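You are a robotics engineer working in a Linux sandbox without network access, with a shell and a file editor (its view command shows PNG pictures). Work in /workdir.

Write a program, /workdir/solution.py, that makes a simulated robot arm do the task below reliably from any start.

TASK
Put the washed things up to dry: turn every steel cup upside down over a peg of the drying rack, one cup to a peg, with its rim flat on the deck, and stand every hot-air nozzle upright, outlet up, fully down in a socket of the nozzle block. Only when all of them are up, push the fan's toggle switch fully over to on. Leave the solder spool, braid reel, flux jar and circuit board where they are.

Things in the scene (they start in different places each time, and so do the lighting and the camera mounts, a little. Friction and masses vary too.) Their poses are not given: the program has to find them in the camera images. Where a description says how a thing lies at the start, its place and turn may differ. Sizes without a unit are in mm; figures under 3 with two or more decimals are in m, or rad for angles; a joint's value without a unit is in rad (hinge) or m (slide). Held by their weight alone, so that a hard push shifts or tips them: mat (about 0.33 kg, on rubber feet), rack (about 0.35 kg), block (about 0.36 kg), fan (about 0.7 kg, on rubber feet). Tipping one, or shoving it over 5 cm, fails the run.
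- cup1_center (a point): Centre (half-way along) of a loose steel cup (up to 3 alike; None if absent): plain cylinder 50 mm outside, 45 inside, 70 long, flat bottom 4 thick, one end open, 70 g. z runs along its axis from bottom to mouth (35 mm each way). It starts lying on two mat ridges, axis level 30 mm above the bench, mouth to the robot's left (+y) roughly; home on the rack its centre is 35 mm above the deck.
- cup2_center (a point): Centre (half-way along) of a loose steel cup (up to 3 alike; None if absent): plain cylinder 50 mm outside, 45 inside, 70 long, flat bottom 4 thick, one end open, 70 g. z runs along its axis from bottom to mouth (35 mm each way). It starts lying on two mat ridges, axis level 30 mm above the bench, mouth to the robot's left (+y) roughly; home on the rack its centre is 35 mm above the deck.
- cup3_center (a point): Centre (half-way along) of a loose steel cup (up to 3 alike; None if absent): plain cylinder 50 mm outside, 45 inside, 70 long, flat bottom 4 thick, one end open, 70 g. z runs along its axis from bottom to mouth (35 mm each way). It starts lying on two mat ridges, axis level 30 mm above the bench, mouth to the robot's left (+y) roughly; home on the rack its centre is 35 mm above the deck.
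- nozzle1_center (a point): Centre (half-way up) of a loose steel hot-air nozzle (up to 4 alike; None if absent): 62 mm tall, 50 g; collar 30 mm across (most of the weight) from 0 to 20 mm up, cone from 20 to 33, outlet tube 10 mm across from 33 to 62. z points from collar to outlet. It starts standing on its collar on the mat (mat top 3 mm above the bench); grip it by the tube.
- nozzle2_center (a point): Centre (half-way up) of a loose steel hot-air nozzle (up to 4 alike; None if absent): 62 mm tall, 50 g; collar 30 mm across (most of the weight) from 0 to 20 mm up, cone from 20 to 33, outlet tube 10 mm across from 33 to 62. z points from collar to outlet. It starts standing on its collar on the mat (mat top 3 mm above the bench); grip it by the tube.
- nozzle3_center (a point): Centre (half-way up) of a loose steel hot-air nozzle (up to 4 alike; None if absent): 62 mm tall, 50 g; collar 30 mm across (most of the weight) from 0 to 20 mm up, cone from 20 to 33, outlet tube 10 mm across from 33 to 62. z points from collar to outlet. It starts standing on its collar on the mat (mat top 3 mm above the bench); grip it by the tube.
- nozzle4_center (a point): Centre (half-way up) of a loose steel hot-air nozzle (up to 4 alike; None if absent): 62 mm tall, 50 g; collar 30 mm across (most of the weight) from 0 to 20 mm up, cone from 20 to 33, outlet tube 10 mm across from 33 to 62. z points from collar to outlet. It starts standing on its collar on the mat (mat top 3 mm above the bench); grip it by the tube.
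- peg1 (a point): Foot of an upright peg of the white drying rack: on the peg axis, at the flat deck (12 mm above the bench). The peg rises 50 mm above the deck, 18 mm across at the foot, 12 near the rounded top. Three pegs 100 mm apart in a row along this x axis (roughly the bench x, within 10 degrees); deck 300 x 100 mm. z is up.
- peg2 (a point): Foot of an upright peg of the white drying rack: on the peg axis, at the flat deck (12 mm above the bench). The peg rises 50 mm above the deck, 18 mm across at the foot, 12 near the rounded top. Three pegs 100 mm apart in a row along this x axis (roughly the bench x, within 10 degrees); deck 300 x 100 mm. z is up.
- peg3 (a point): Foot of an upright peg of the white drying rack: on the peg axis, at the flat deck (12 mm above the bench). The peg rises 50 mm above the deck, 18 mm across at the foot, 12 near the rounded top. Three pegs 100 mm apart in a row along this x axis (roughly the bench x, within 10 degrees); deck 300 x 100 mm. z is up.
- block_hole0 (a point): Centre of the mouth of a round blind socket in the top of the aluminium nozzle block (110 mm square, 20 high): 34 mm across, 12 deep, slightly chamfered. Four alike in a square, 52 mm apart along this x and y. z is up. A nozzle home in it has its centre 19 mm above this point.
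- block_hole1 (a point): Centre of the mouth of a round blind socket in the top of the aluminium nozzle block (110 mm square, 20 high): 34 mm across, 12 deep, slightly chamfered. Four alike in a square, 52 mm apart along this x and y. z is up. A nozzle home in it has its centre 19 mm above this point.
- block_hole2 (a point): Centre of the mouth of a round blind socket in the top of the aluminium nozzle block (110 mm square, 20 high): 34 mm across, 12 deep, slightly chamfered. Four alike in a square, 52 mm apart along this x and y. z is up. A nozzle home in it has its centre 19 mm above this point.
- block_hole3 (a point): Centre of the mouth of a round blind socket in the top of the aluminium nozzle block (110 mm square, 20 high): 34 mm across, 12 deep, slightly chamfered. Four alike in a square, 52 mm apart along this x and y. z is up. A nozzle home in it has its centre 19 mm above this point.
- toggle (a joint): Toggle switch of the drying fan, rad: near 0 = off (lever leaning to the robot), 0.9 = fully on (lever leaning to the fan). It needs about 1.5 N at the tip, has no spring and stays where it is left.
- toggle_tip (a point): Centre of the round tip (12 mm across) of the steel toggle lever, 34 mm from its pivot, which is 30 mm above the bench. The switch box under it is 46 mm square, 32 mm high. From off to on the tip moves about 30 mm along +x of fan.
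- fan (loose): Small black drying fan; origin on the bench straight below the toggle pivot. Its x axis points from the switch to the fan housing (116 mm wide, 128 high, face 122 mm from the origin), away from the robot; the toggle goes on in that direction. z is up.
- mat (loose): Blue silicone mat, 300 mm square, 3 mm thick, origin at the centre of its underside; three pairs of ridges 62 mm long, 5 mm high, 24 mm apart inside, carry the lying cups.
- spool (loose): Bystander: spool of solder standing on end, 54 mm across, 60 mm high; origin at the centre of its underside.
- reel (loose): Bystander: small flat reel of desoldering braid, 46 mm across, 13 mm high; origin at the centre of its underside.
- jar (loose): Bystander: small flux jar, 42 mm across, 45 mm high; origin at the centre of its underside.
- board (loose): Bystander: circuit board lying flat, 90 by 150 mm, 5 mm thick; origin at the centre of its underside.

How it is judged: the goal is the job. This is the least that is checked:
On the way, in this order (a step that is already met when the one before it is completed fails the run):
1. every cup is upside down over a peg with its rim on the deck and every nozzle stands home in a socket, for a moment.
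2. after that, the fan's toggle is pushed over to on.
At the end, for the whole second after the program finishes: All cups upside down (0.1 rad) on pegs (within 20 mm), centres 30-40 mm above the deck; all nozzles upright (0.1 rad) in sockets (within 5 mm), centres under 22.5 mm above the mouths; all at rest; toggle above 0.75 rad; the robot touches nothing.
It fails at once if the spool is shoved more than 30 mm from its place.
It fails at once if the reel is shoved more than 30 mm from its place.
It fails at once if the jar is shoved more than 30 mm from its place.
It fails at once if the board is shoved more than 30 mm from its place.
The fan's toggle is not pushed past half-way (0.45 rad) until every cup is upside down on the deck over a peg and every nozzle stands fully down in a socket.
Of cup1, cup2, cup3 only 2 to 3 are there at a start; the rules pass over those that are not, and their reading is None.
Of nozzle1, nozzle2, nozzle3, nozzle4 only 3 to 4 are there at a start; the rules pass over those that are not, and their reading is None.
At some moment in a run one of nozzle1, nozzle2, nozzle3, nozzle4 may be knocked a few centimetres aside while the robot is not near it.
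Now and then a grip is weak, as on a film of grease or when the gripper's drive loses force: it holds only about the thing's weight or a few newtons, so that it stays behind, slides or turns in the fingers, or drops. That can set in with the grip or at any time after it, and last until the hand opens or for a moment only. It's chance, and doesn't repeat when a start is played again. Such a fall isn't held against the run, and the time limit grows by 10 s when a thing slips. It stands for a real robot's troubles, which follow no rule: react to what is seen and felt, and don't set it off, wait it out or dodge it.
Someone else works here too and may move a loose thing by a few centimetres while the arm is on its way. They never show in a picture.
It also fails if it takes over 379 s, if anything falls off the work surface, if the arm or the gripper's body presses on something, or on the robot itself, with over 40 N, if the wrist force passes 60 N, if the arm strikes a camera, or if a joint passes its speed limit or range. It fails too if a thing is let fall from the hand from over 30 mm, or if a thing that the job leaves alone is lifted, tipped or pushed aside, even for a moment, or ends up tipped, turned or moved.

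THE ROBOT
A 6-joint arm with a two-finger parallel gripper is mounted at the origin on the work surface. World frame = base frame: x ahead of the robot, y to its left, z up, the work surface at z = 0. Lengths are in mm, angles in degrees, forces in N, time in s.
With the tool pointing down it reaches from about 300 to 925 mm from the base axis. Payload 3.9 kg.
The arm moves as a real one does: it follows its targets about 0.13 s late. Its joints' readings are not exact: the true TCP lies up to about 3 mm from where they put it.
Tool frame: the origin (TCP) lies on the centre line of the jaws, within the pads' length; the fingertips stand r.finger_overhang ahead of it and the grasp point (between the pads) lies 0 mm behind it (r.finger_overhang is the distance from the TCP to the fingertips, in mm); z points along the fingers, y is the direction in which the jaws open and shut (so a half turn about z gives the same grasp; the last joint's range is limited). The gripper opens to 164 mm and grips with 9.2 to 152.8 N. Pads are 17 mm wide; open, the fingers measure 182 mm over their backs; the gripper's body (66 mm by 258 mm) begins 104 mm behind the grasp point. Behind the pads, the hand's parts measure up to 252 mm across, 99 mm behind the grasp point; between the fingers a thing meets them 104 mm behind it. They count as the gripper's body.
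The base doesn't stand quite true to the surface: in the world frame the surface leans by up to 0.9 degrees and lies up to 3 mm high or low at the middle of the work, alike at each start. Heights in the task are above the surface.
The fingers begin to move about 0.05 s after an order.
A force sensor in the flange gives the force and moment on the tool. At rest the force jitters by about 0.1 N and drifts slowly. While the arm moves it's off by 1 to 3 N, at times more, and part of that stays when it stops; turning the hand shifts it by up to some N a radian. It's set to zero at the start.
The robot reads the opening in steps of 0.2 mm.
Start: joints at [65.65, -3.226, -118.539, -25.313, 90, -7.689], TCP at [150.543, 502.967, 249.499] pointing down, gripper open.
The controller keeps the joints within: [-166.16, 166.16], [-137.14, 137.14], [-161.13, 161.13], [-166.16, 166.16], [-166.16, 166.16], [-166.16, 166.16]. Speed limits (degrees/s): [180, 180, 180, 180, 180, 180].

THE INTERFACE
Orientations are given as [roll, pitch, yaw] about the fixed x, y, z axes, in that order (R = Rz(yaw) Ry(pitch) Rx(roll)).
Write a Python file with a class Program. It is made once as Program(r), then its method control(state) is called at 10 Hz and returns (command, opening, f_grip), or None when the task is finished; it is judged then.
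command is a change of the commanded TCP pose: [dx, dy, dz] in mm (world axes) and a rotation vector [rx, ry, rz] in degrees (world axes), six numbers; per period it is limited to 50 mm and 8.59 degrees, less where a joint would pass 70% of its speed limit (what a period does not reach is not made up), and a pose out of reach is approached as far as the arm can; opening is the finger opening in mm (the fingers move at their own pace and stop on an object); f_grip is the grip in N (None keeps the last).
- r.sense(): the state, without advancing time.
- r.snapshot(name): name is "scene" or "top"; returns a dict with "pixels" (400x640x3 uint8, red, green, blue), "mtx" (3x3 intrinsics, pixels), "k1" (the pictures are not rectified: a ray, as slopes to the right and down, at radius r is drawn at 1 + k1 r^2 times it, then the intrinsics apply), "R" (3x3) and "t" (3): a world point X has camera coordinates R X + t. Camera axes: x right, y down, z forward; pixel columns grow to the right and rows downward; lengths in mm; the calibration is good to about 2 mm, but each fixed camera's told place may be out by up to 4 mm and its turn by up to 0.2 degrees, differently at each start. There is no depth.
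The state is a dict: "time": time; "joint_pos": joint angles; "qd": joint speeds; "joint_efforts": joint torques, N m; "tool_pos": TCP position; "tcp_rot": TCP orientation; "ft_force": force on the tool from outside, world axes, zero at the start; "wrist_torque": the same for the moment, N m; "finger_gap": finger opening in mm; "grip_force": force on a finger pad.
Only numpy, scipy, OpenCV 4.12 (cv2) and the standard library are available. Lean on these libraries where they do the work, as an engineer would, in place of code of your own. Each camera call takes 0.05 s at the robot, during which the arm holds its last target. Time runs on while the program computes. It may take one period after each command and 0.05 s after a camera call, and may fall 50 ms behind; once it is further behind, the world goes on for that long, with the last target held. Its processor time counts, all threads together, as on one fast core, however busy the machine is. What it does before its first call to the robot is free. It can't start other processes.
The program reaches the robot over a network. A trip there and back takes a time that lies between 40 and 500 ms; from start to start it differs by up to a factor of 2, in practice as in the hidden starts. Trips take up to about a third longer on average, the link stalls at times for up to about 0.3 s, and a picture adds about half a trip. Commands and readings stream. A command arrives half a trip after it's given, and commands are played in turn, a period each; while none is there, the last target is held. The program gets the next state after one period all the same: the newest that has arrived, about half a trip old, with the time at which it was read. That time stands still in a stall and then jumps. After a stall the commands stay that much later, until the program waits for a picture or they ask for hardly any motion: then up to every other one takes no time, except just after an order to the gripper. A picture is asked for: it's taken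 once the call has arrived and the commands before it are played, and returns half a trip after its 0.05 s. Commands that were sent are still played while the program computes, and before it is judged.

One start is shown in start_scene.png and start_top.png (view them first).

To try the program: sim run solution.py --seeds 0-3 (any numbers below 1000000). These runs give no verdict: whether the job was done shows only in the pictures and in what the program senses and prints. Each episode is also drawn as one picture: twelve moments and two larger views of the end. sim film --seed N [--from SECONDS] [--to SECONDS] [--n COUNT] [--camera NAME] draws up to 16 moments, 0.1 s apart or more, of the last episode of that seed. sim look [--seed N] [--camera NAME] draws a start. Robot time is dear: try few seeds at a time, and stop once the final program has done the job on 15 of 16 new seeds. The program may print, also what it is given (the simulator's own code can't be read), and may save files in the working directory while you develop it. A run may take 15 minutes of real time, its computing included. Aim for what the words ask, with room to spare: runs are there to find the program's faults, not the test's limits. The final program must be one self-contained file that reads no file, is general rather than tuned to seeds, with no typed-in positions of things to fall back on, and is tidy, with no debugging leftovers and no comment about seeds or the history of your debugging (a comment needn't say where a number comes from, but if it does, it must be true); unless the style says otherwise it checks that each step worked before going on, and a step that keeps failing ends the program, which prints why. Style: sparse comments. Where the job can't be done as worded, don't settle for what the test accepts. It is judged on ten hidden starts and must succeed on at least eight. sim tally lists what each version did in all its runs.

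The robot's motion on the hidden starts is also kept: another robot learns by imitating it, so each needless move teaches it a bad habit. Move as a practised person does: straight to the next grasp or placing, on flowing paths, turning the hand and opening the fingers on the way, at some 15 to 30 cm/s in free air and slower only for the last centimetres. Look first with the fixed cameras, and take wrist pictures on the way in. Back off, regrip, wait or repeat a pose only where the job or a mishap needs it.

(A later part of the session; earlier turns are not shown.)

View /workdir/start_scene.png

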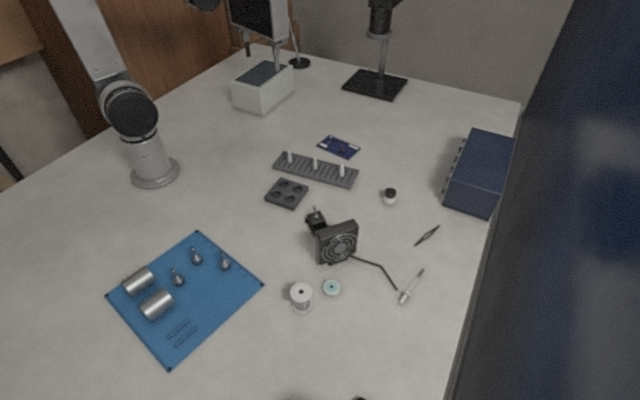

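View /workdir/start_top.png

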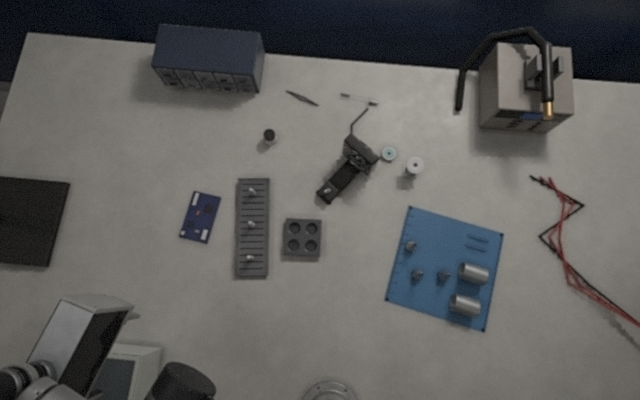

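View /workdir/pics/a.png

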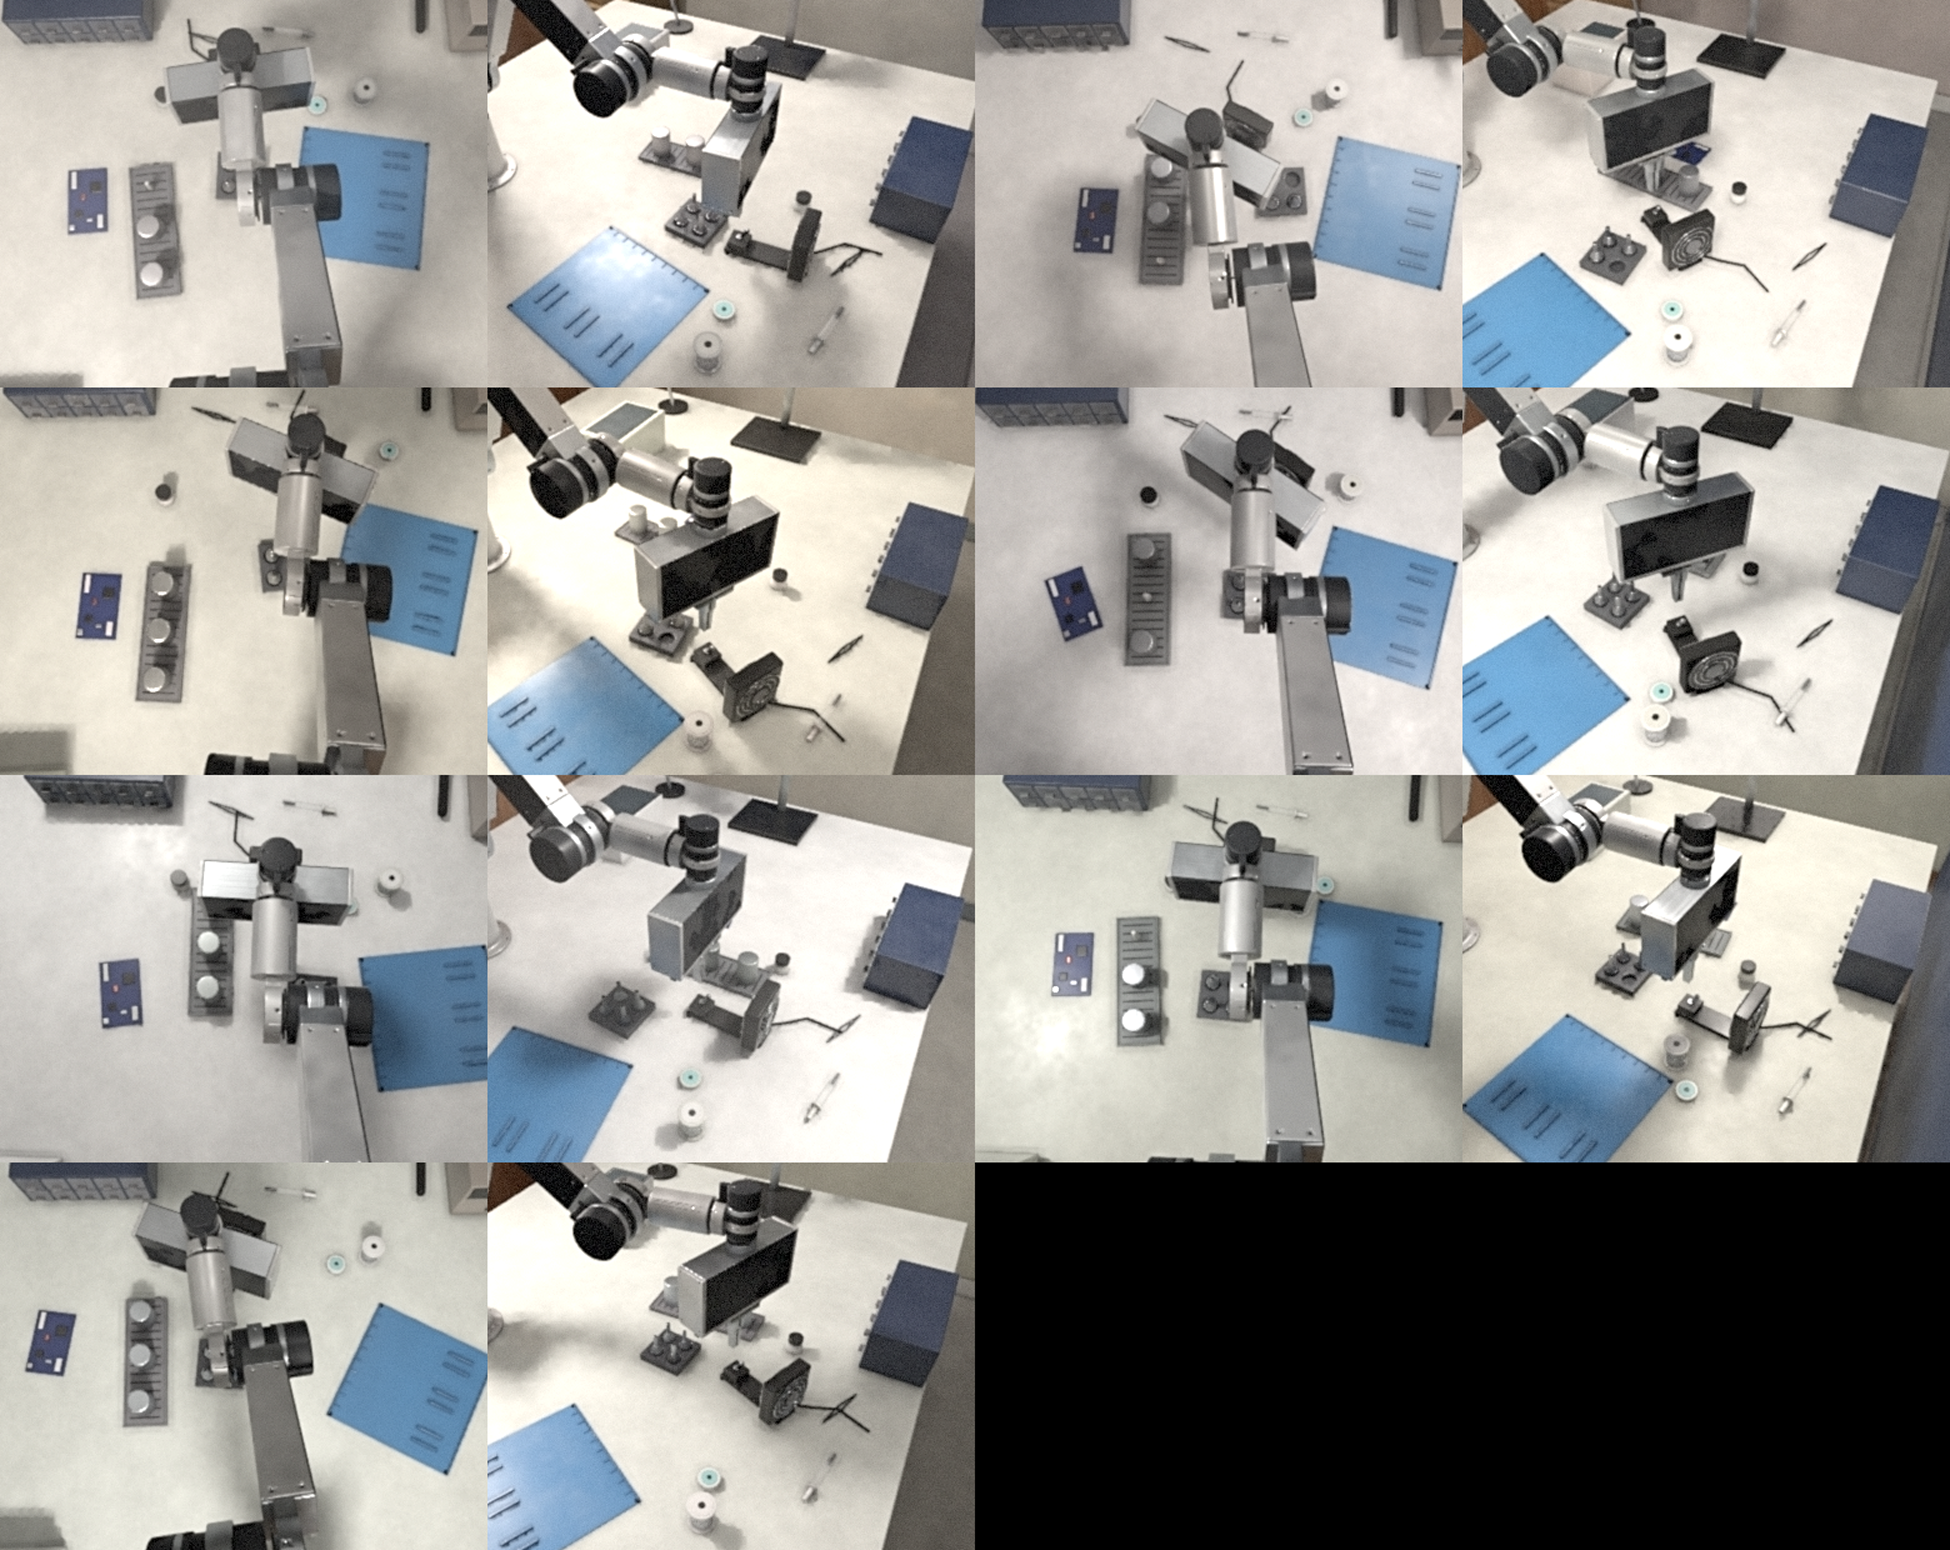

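```bash
cd /workdir && python3 -c "import ast;ast.parse(open('solution.py').read())" && sim run solution.py --seeds 108-115 2>&1 | tail -120
```

```text
seed 108: ran (55.13 s, 1.32 s of it while the program computed)
  peaks (forces smoothed over 0.04 s; joint_speed as a share of its limit): {'wrist_N': 15.29, 'joint_speed': 0.47}; upsets: ['rack was moved 27 mm at 3.0 s']
  printed:
    The rack has been moved.
seed 109: ran (69.45 s, 1.33 s of it while the program computed)
  peaks (forces smoothed over 0.04 s; joint_speed as a share of its limit): {'wrist_N': 27.3, 'joint_speed': 0.44}
seed 110: ran (77.23 s, 1.39 s of it while the program computed)
  peaks (forces smoothed over 0.04 s; joint_speed as a share of its limit): {'wrist_N': 24.49, 'joint_speed': 0.45}; upsets: ['nozzle2 knocked at 51.3 s']
  printed:
    A cup has stayed behind.
    A nozzle has stayed behind.
seed 111: ran (65.22 s, 1.69 s of it while the program computed)
  peaks (forces smoothed over 0.04 s; joint_speed as a share of its limit): {'wrist_N': 24.37, 'joint_speed': 0.49}; upsets: ['nozzle1 knocked at 12.0 s']
  printed:
    A nozzle is found 92 mm from where it was.
seed 112: ran (57.13 s, 1.06 s of it while the program computed)
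  peaks (forces smoothed over 0.04 s; joint_speed as a share of its limit): {'wrist_N': 25.44, 'joint_speed': 0.51}
seed 113: ran (65.03 s, 1.33 s of it while the program computed)
  peaks (forces smoothed over 0.04 s; joint_speed as a share of its limit): {'wrist_N': 24.57, 'joint_speed': 0.45}
seed 114: ran (74.56 s, 1.38 s of it while the program computed)
  peaks (forces smoothed over 0.04 s; joint_speed as a share of its limit): {'wrist_N': 25.94, 'joint_speed': 0.42}; upsets: ['nozzle1 knocked at 10.2 s']
  printed:
    A nozzle is found 75 mm from where it was.
seed 115: ran (81.34 s, 1.75 s of it while the program computed)
  peaks (forces smoothed over 0.04 s; joint_speed as a share of its limit): {'wrist_N': 24.4, 'joint_speed': 0.44}; upsets: ['nozzle1 knocked at 31.9 s']
  printed:
    A nozzle is found 76 mm from where it was.
    A nozzle was not felt to reach its place.
    A nozzle has stayed behind.
seed 108 drawn, picture: /workdir/pics/film_120_108.png
seed 109 drawn, picture: /workdir/pics/film_120_109.png
seed 110 drawn, picture: /workdir/pics/film_120_110.png
seed 111 drawn, picture: /workdir/pics/film_120_111.png
seed 112 drawn, picture: /workdir/pics/film_120_112.png
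seed 113 drawn, picture: /workdir/pics/film_120_113.png
seed 114 drawn, picture: /workdir/pics/film_120_114.png
seed 115 drawn, picture: /workdir/pics/film_120_115.png
8 run
```

```bash
cd /workdir && cat > dev/mont.py <<'E'
import cv2,sys,numpy as np
n=sys.argv[1]; a,b=map(int,sys.argv[2].split('-'))
rows=[]
for s in range(a,b+1):
    t=cv2.imread(f'pics/film_{n}_{s}.png')[675:]
    r=np.hstack([t[90:400,90:480],t[60:370,740:1130]])
    r=np.clip(r*1.5,0,255).astype(np.uint8).copy()
    cv2.putText(r,str(s),(5,20),0,0.7,(0,255,255),2)
    rows.append(r)
if len(rows)%2: rows.append(np.zeros_like(rows[0]))
cv2.imwrite('dev/mont.png',np.vstack([np.hstack(rows[i:i+2]) for i in range(0,len(rows),2)]))
E
python3 dev/mont.py 120 108-115
```

View /workdir/dev/mont.png

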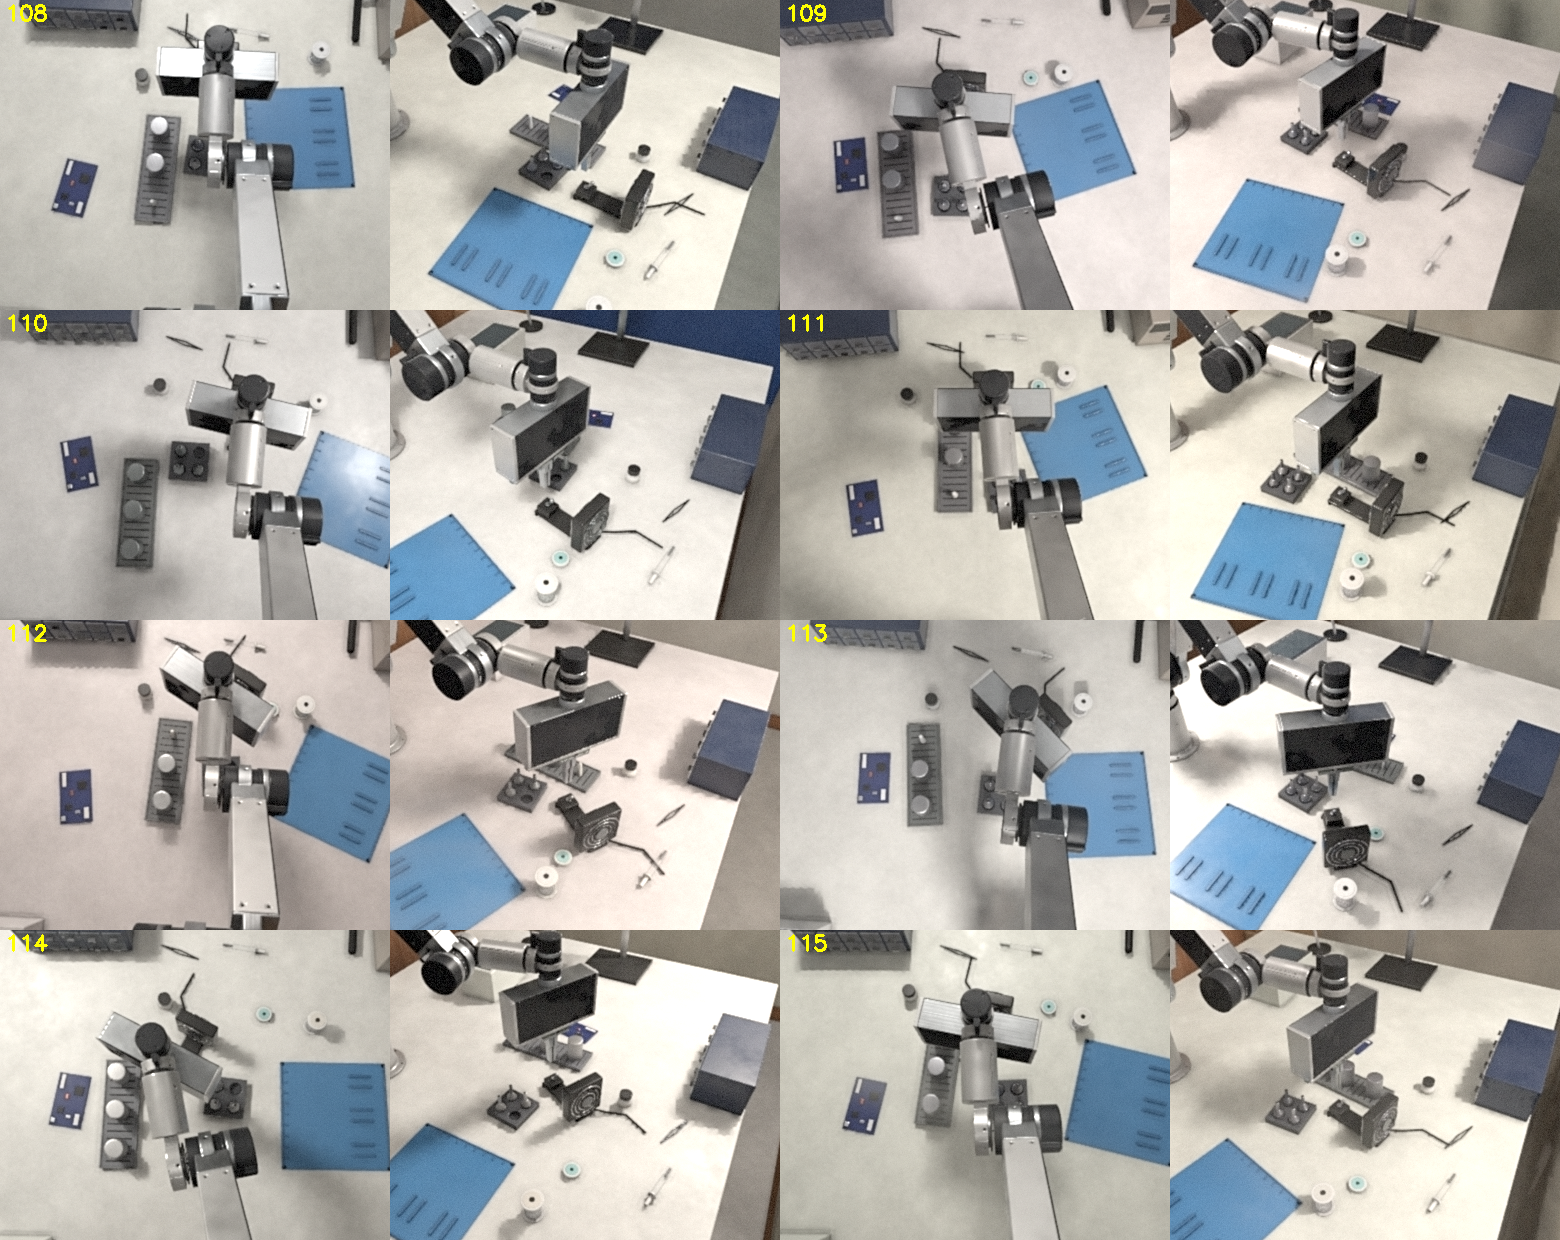

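```bash
cd /workdir && sim run solution.py --seeds 116-123 2>&1 | tail -120
```

```text
seed 116: ran (87.7 s, 2.55 s of it while the program computed)
  peaks (forces smoothed over 0.04 s; joint_speed as a share of its limit): {'wrist_N': 25.38, 'joint_speed': 0.44}; upsets: ['nozzle3 knocked at 47.1 s']
  printed:
    A cup has stayed behind.
    A nozzle is found 84 mm from where it was.
seed 117: ran (81.51 s, 1.57 s of it while the program computed)
  peaks (forces smoothed over 0.04 s; joint_speed as a share of its limit): {'wrist_N': 22.87, 'joint_speed': 0.49}; upsets: ['rack was moved 29 mm at 2.5 s', 'nozzle1 knocked at 46.5 s']
  printed:
    The rack has been moved.
    A nozzle was not felt to reach its place.
    A nozzle is found 58 mm from where it was.
    A nozzle has stayed behind.
seed 118: ran (68.77 s, 2.35 s of it while the program computed)
  peaks (forces smoothed over 0.04 s; joint_speed as a share of its limit): {'wrist_N': 23.03, 'joint_speed': 0.47}; upsets: ['rack was moved 15 mm at 3.0 s', 'nozzle2 knocked at 24.0 s']
  printed:
    The rack has been moved.
    A cup has stayed behind.
    A nozzle is found 64 mm from where it was.
seed 119: ran (72.38 s, 1.56 s of it while the program computed)
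  peaks (forces smoothed over 0.04 s; joint_speed as a share of its limit): {'wrist_N': 21.35, 'joint_speed': 0.49}; upsets: ['rack was moved 27 mm at 10.8 s', 'nozzle3 knocked at 36.5 s']
  printed:
    The rack has been moved.
    A nozzle is found 67 mm from where it was.
seed 120: ran (72.4 s, 1.49 s of it while the program computed)
  peaks (forces smoothed over 0.04 s; joint_speed as a share of its limit): {'wrist_N': 21.09, 'joint_speed': 0.47}
seed 121: ran (65.5 s, 1.37 s of it while the program computed)
  peaks (forces smoothed over 0.04 s; joint_speed as a share of its limit): {'wrist_N': 24.76, 'joint_speed': 0.43}; upsets: ['rack was moved 15 mm at 10.2 s', 'nozzle2 knocked at 54.7 s']
  printed:
    The rack has been moved.
seed 122: ran (72.14 s, 1.93 s of it while the program computed)
  peaks (forces smoothed over 0.04 s; joint_speed as a share of its limit): {'wrist_N': 24.35, 'joint_speed': 0.47}; upsets: ['rack was moved 25 mm at 3.6 s', 'nozzle4 knocked at 35.2 s']
  printed:
    The rack has been moved.
    A nozzle is found 85 mm from where it was.
seed 123: ran (74.07 s, 1.31 s of it while the program computed)
  peaks (forces smoothed over 0.04 s; joint_speed as a share of its limit): {'wrist_N': 25.81, 'joint_speed': 0.47}; upsets: ['rack was moved 18 mm at 2.5 s', 'nozzle4 knocked at 51.9 s']
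  printed:
    The rack has been moved.
seed 116 drawn, picture: /workdir/pics/film_128_116.png
seed 117 drawn, picture: /workdir/pics/film_128_117.png
seed 118 drawn, picture: /workdir/pics/film_128_118.png
seed 119 drawn, picture: /workdir/pics/film_128_119.png
seed 120 drawn, picture: /workdir/pics/film_128_120.png
seed 121 drawn, picture: /workdir/pics/film_128_121.png
seed 122 drawn, picture: /workdir/pics/film_128_122.png
seed 123 drawn, picture: /workdir/pics/film_128_123.png
8 run
```

```bash
cd /workdir && python3 dev/mont.py 128 116-123; sim tally | tail -40
```

View /workdir/dev/mont.png

```text
versions 1-10: 63 runs
version 11, dev/run.py: 4 runs, on seeds 10-13; peak wrist force 26 N, highest fall 0 mm, largest shift of a thing to be left alone 5 mm
version 12, dev/run.py: 4 runs, on seeds 10-13; peak wrist force 26 N, highest fall 0 mm, largest shift of a thing to be left alone 4 mm
version 13, dev/run.py: 4 runs, on seeds 14-17; peak wrist force 24 N, highest fall 47 mm, largest shift of a thing to be left alone 3 mm
version 14, dev/run.py: 4 runs, on seeds 14-17; peak wrist force 24 N, highest fall 61 mm, largest shift of a thing to be left alone 3 mm
version 15, dev/run.py: 4 runs, on seeds 14-17; peak wrist force 25 N, highest fall 56 mm, largest shift of a thing to be left alone 4 mm
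version 16, dev/run.py: 4 runs, on seeds 14,16-18; peak wrist force 25 N, highest fall 66 mm, largest shift of a thing to be left alone 4 mm
version 17, dev/run.py: 4 runs, on seeds 19-22; peak wrist force 25 N, highest fall 85 mm, largest shift of a thing to be left alone 2 mm
version 18, dev/run.py: 4 runs, on seeds 20-23; peak wrist force 25 N, highest fall 85 mm, largest shift of a thing to be left alone 2 mm
version 19, dev/run.py: 8 runs, on seeds 24-31; peak wrist force 27 N, highest fall 0 mm, largest shift of a thing to be left alone 8 mm
version 20, solution.py: 8 runs, on seeds 100-107; peak wrist force 26 N, highest fall 0 mm, largest shift of a thing to be left alone 5 mm
version 21, dev/run.py: 1 runs, on seeds 101; peak wrist force 26 N, highest fall 0 mm, largest shift of a thing to be left alone 1 mm
version 22, solution.py as it stands: 16 runs, on seeds 108-123; peak wrist force 27 N, highest fall 0 mm, largest shift of a thing to be left alone 4 mm
```

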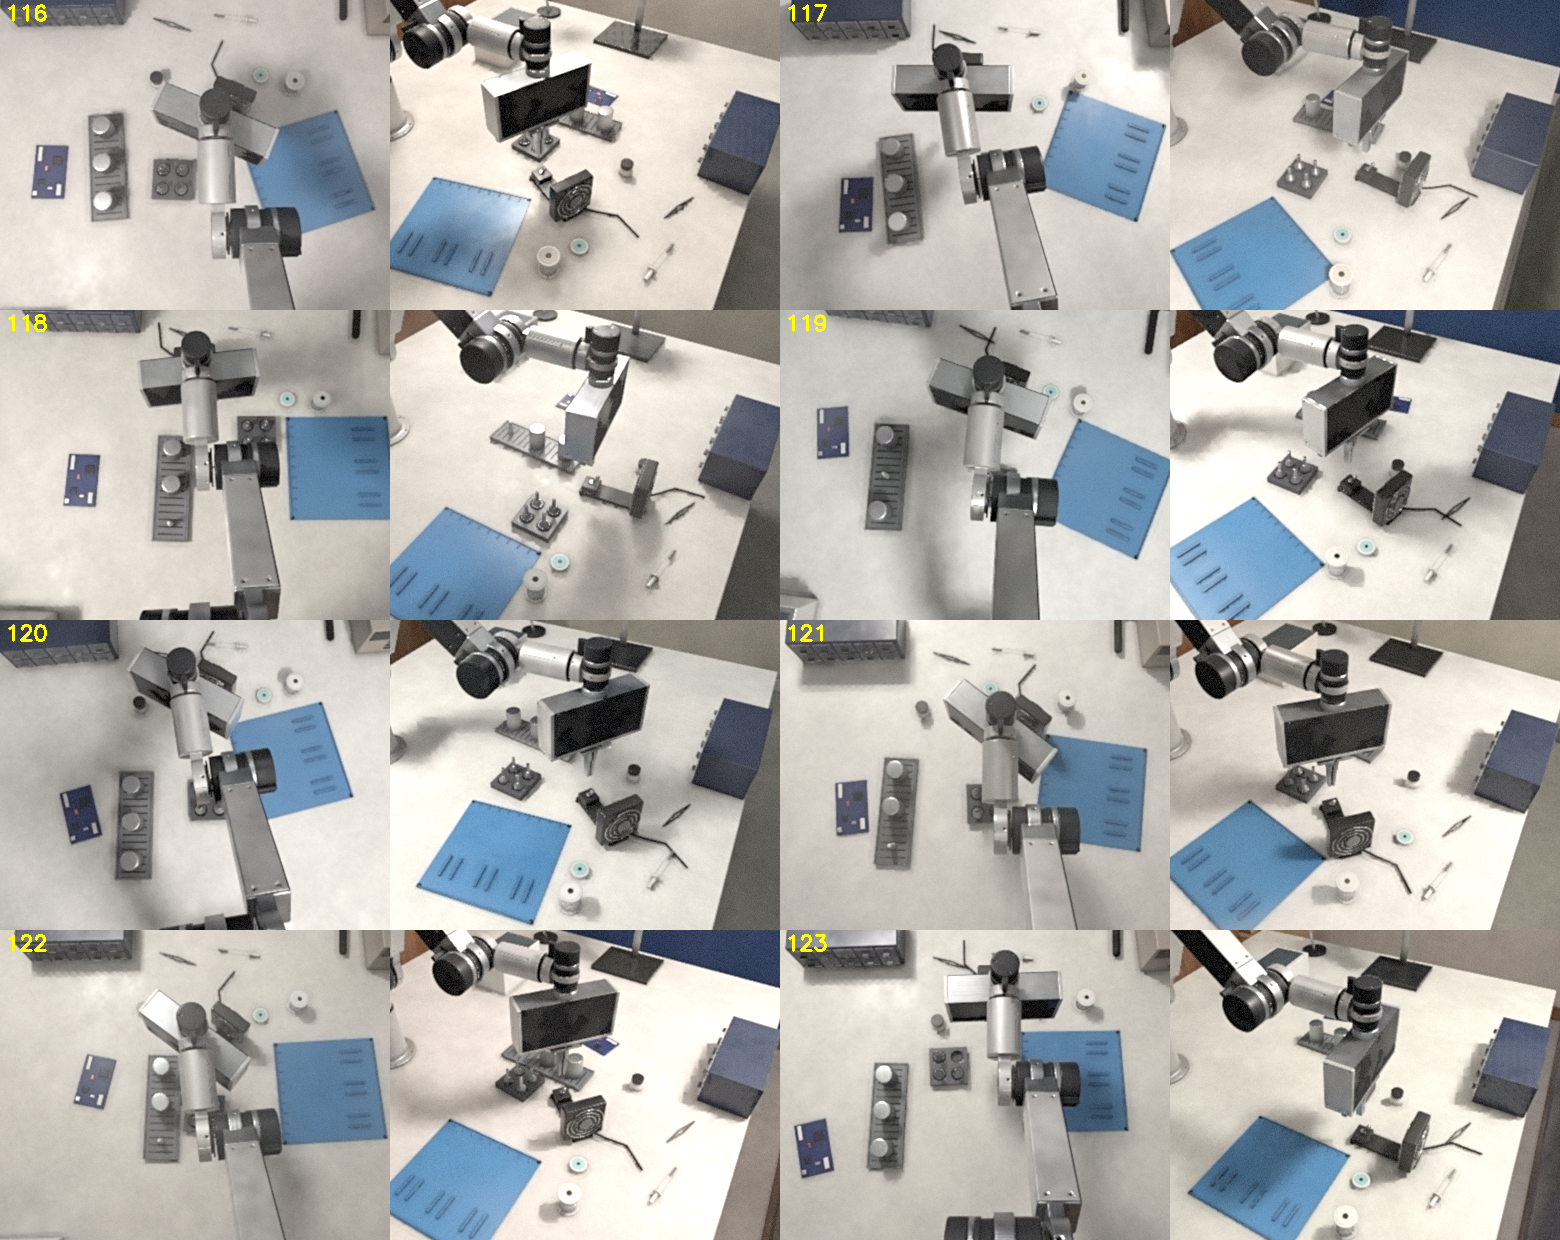

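```bash
cd /workdir && sim film --seed 110 --from 50.5 --to 77 --n 12 --camera scene; sim film --seed 121 --from 54 --to 65 --n 12 --camera scene; sim film --seed 123 --from 51 --to 74 --n 12 --camera scene; grep -n "is found" -B14 solution.py | head -60
```

```text
picture: /workdir/pics/part_3_110.png
picture: /workdir/pics/part_4_121.png
picture: /workdir/pics/part_5_123.png
1068-        if thing.cup:
1069-            if thing.lying and abs(wrap(best.pose[3] - old[3])) > 90:
1070-                thing.pose = flipped(best.pose)
1071-            upper_end = views[0].camera.project(best.pose[:3] + grid(10, 5) + 35 * UP)
1072-            if thing.upright and np.median(sample(views[0].grey, upper_end)) < .55:
1073-                thing.pose = flipped(best.pose)     # its dark inside shows
1074-            self.settle_on_ridges(thing)
1075-            thing.doubt |= thing.strayed or not thing.lying or abs(wrap(thing.pose[3] - old[3])) > 40
1076-        thing.strayed = not (self.on_mat(thing.pose) and (thing.lying if thing.cup else thing.upright)
1077-                             and reachable(vec(*thing.pose[:2], 55, 0, 0)))
1078-        thing.rough = self.on_show(views[0].camera, views[0].hidden, thing) < .75
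1079-        if thing.cup and not (thing.rough or thing.strayed):
1080-            self.sharpen_cup(thing, views[0])
1081-        if dist(thing.pose, old) > 5:
1082:            print(f'A {thing.name} is found {dist(thing.pose, old):.0f} mm from where it was.')
```

View /workdir/pics/part_3_110.png

View /workdir/pics/part_4_121.png

View /workdir/pics/part_5_123.png

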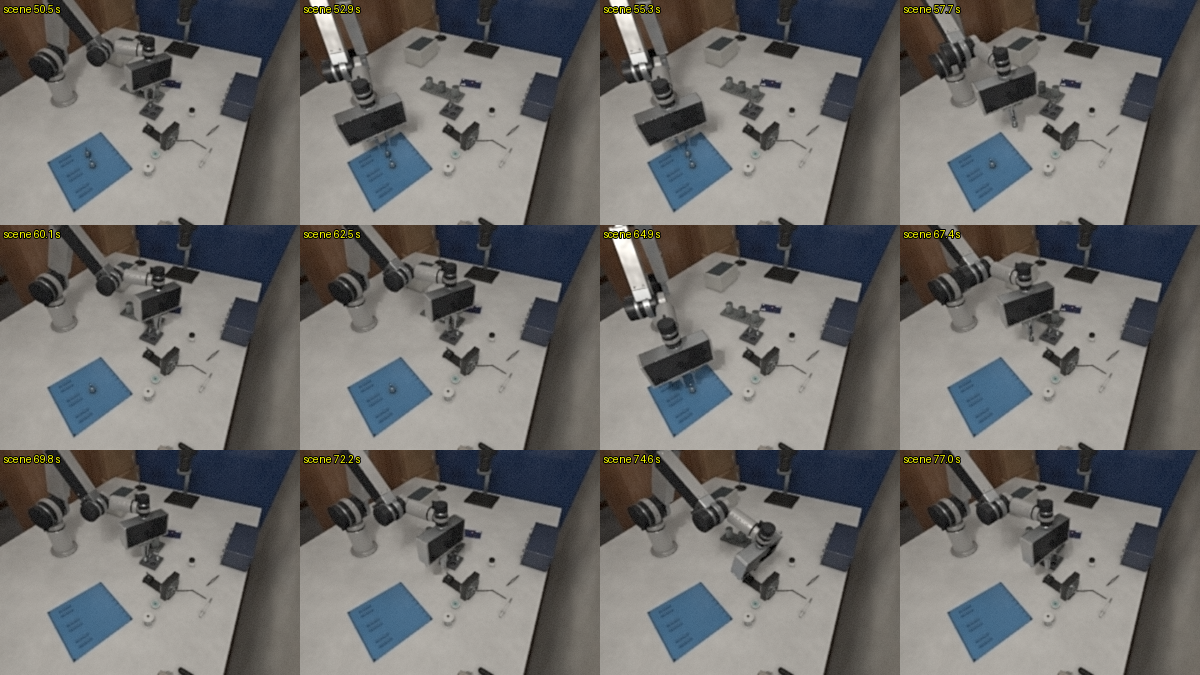

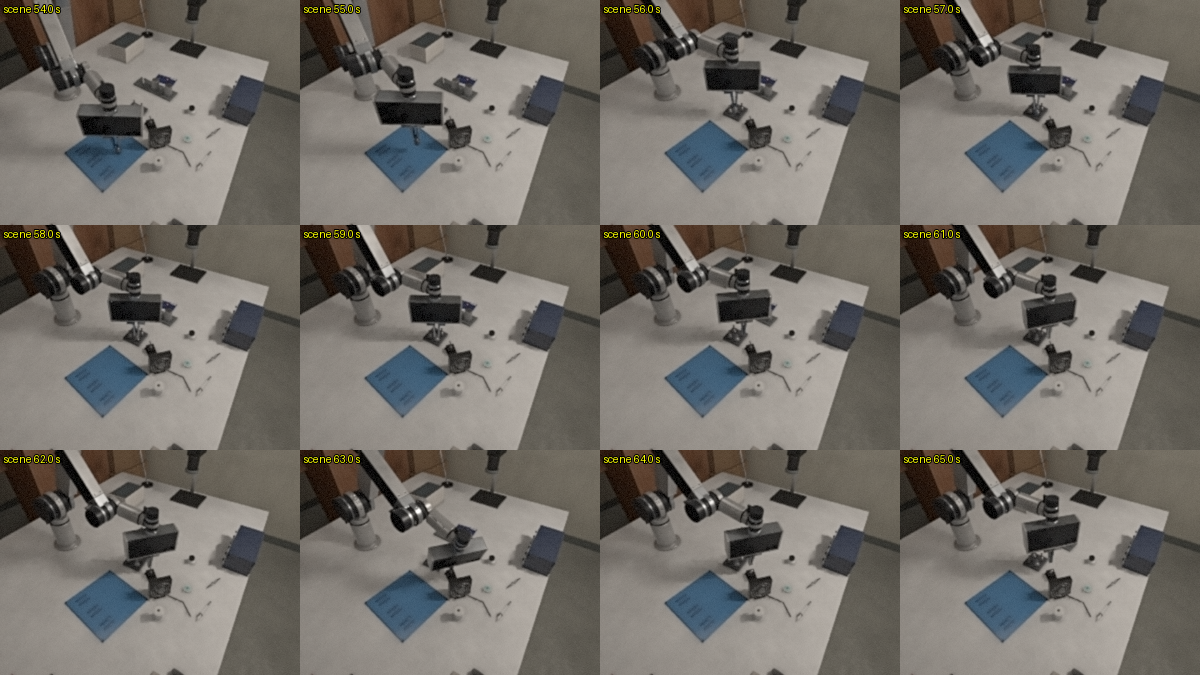

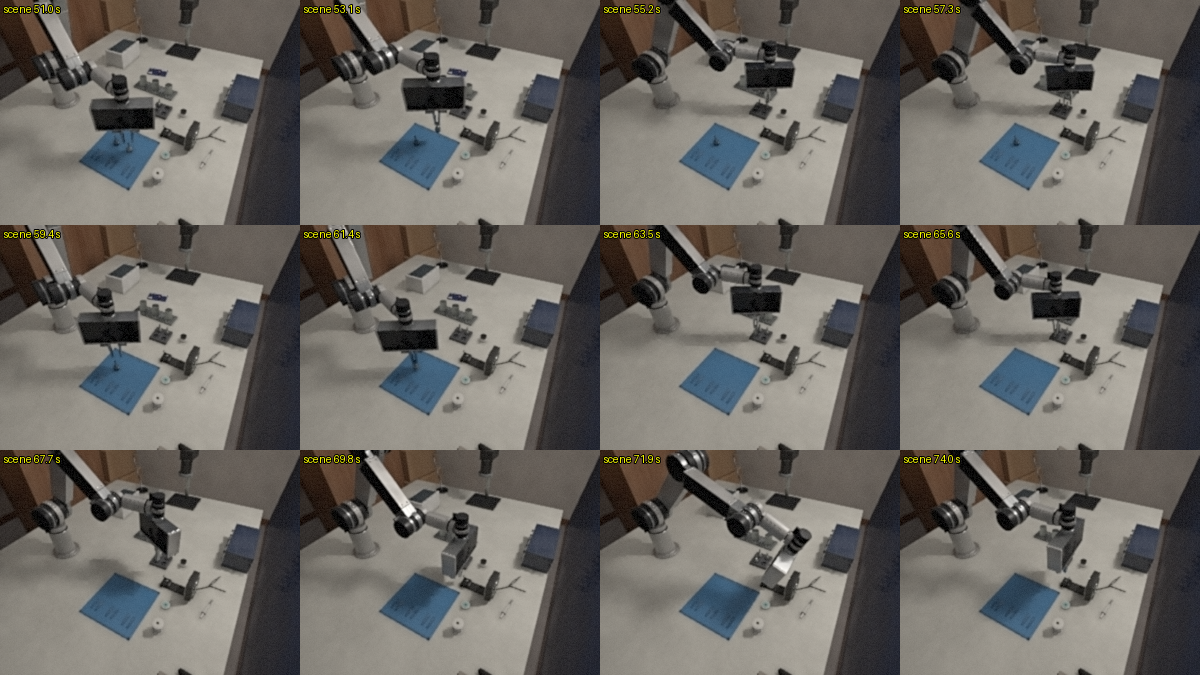

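```bash
cd /workdir && grep -nE "open\(|imwrite|pickle|seed|note\(|debug" solution.py; grep -nE "^(import|from) " solution.py; wc -l solution.py
```

```text
6:import copy
7:from dataclasses import dataclass, field
8:from itertools import count, product
10:import cv2
11:import numpy as np
12:from scipy.ndimage import maximum_filter, minimum_filter1d
13:from scipy.spatial.transform import Rotation
14:from scipy.special import ndtr
1490 solution.py
```

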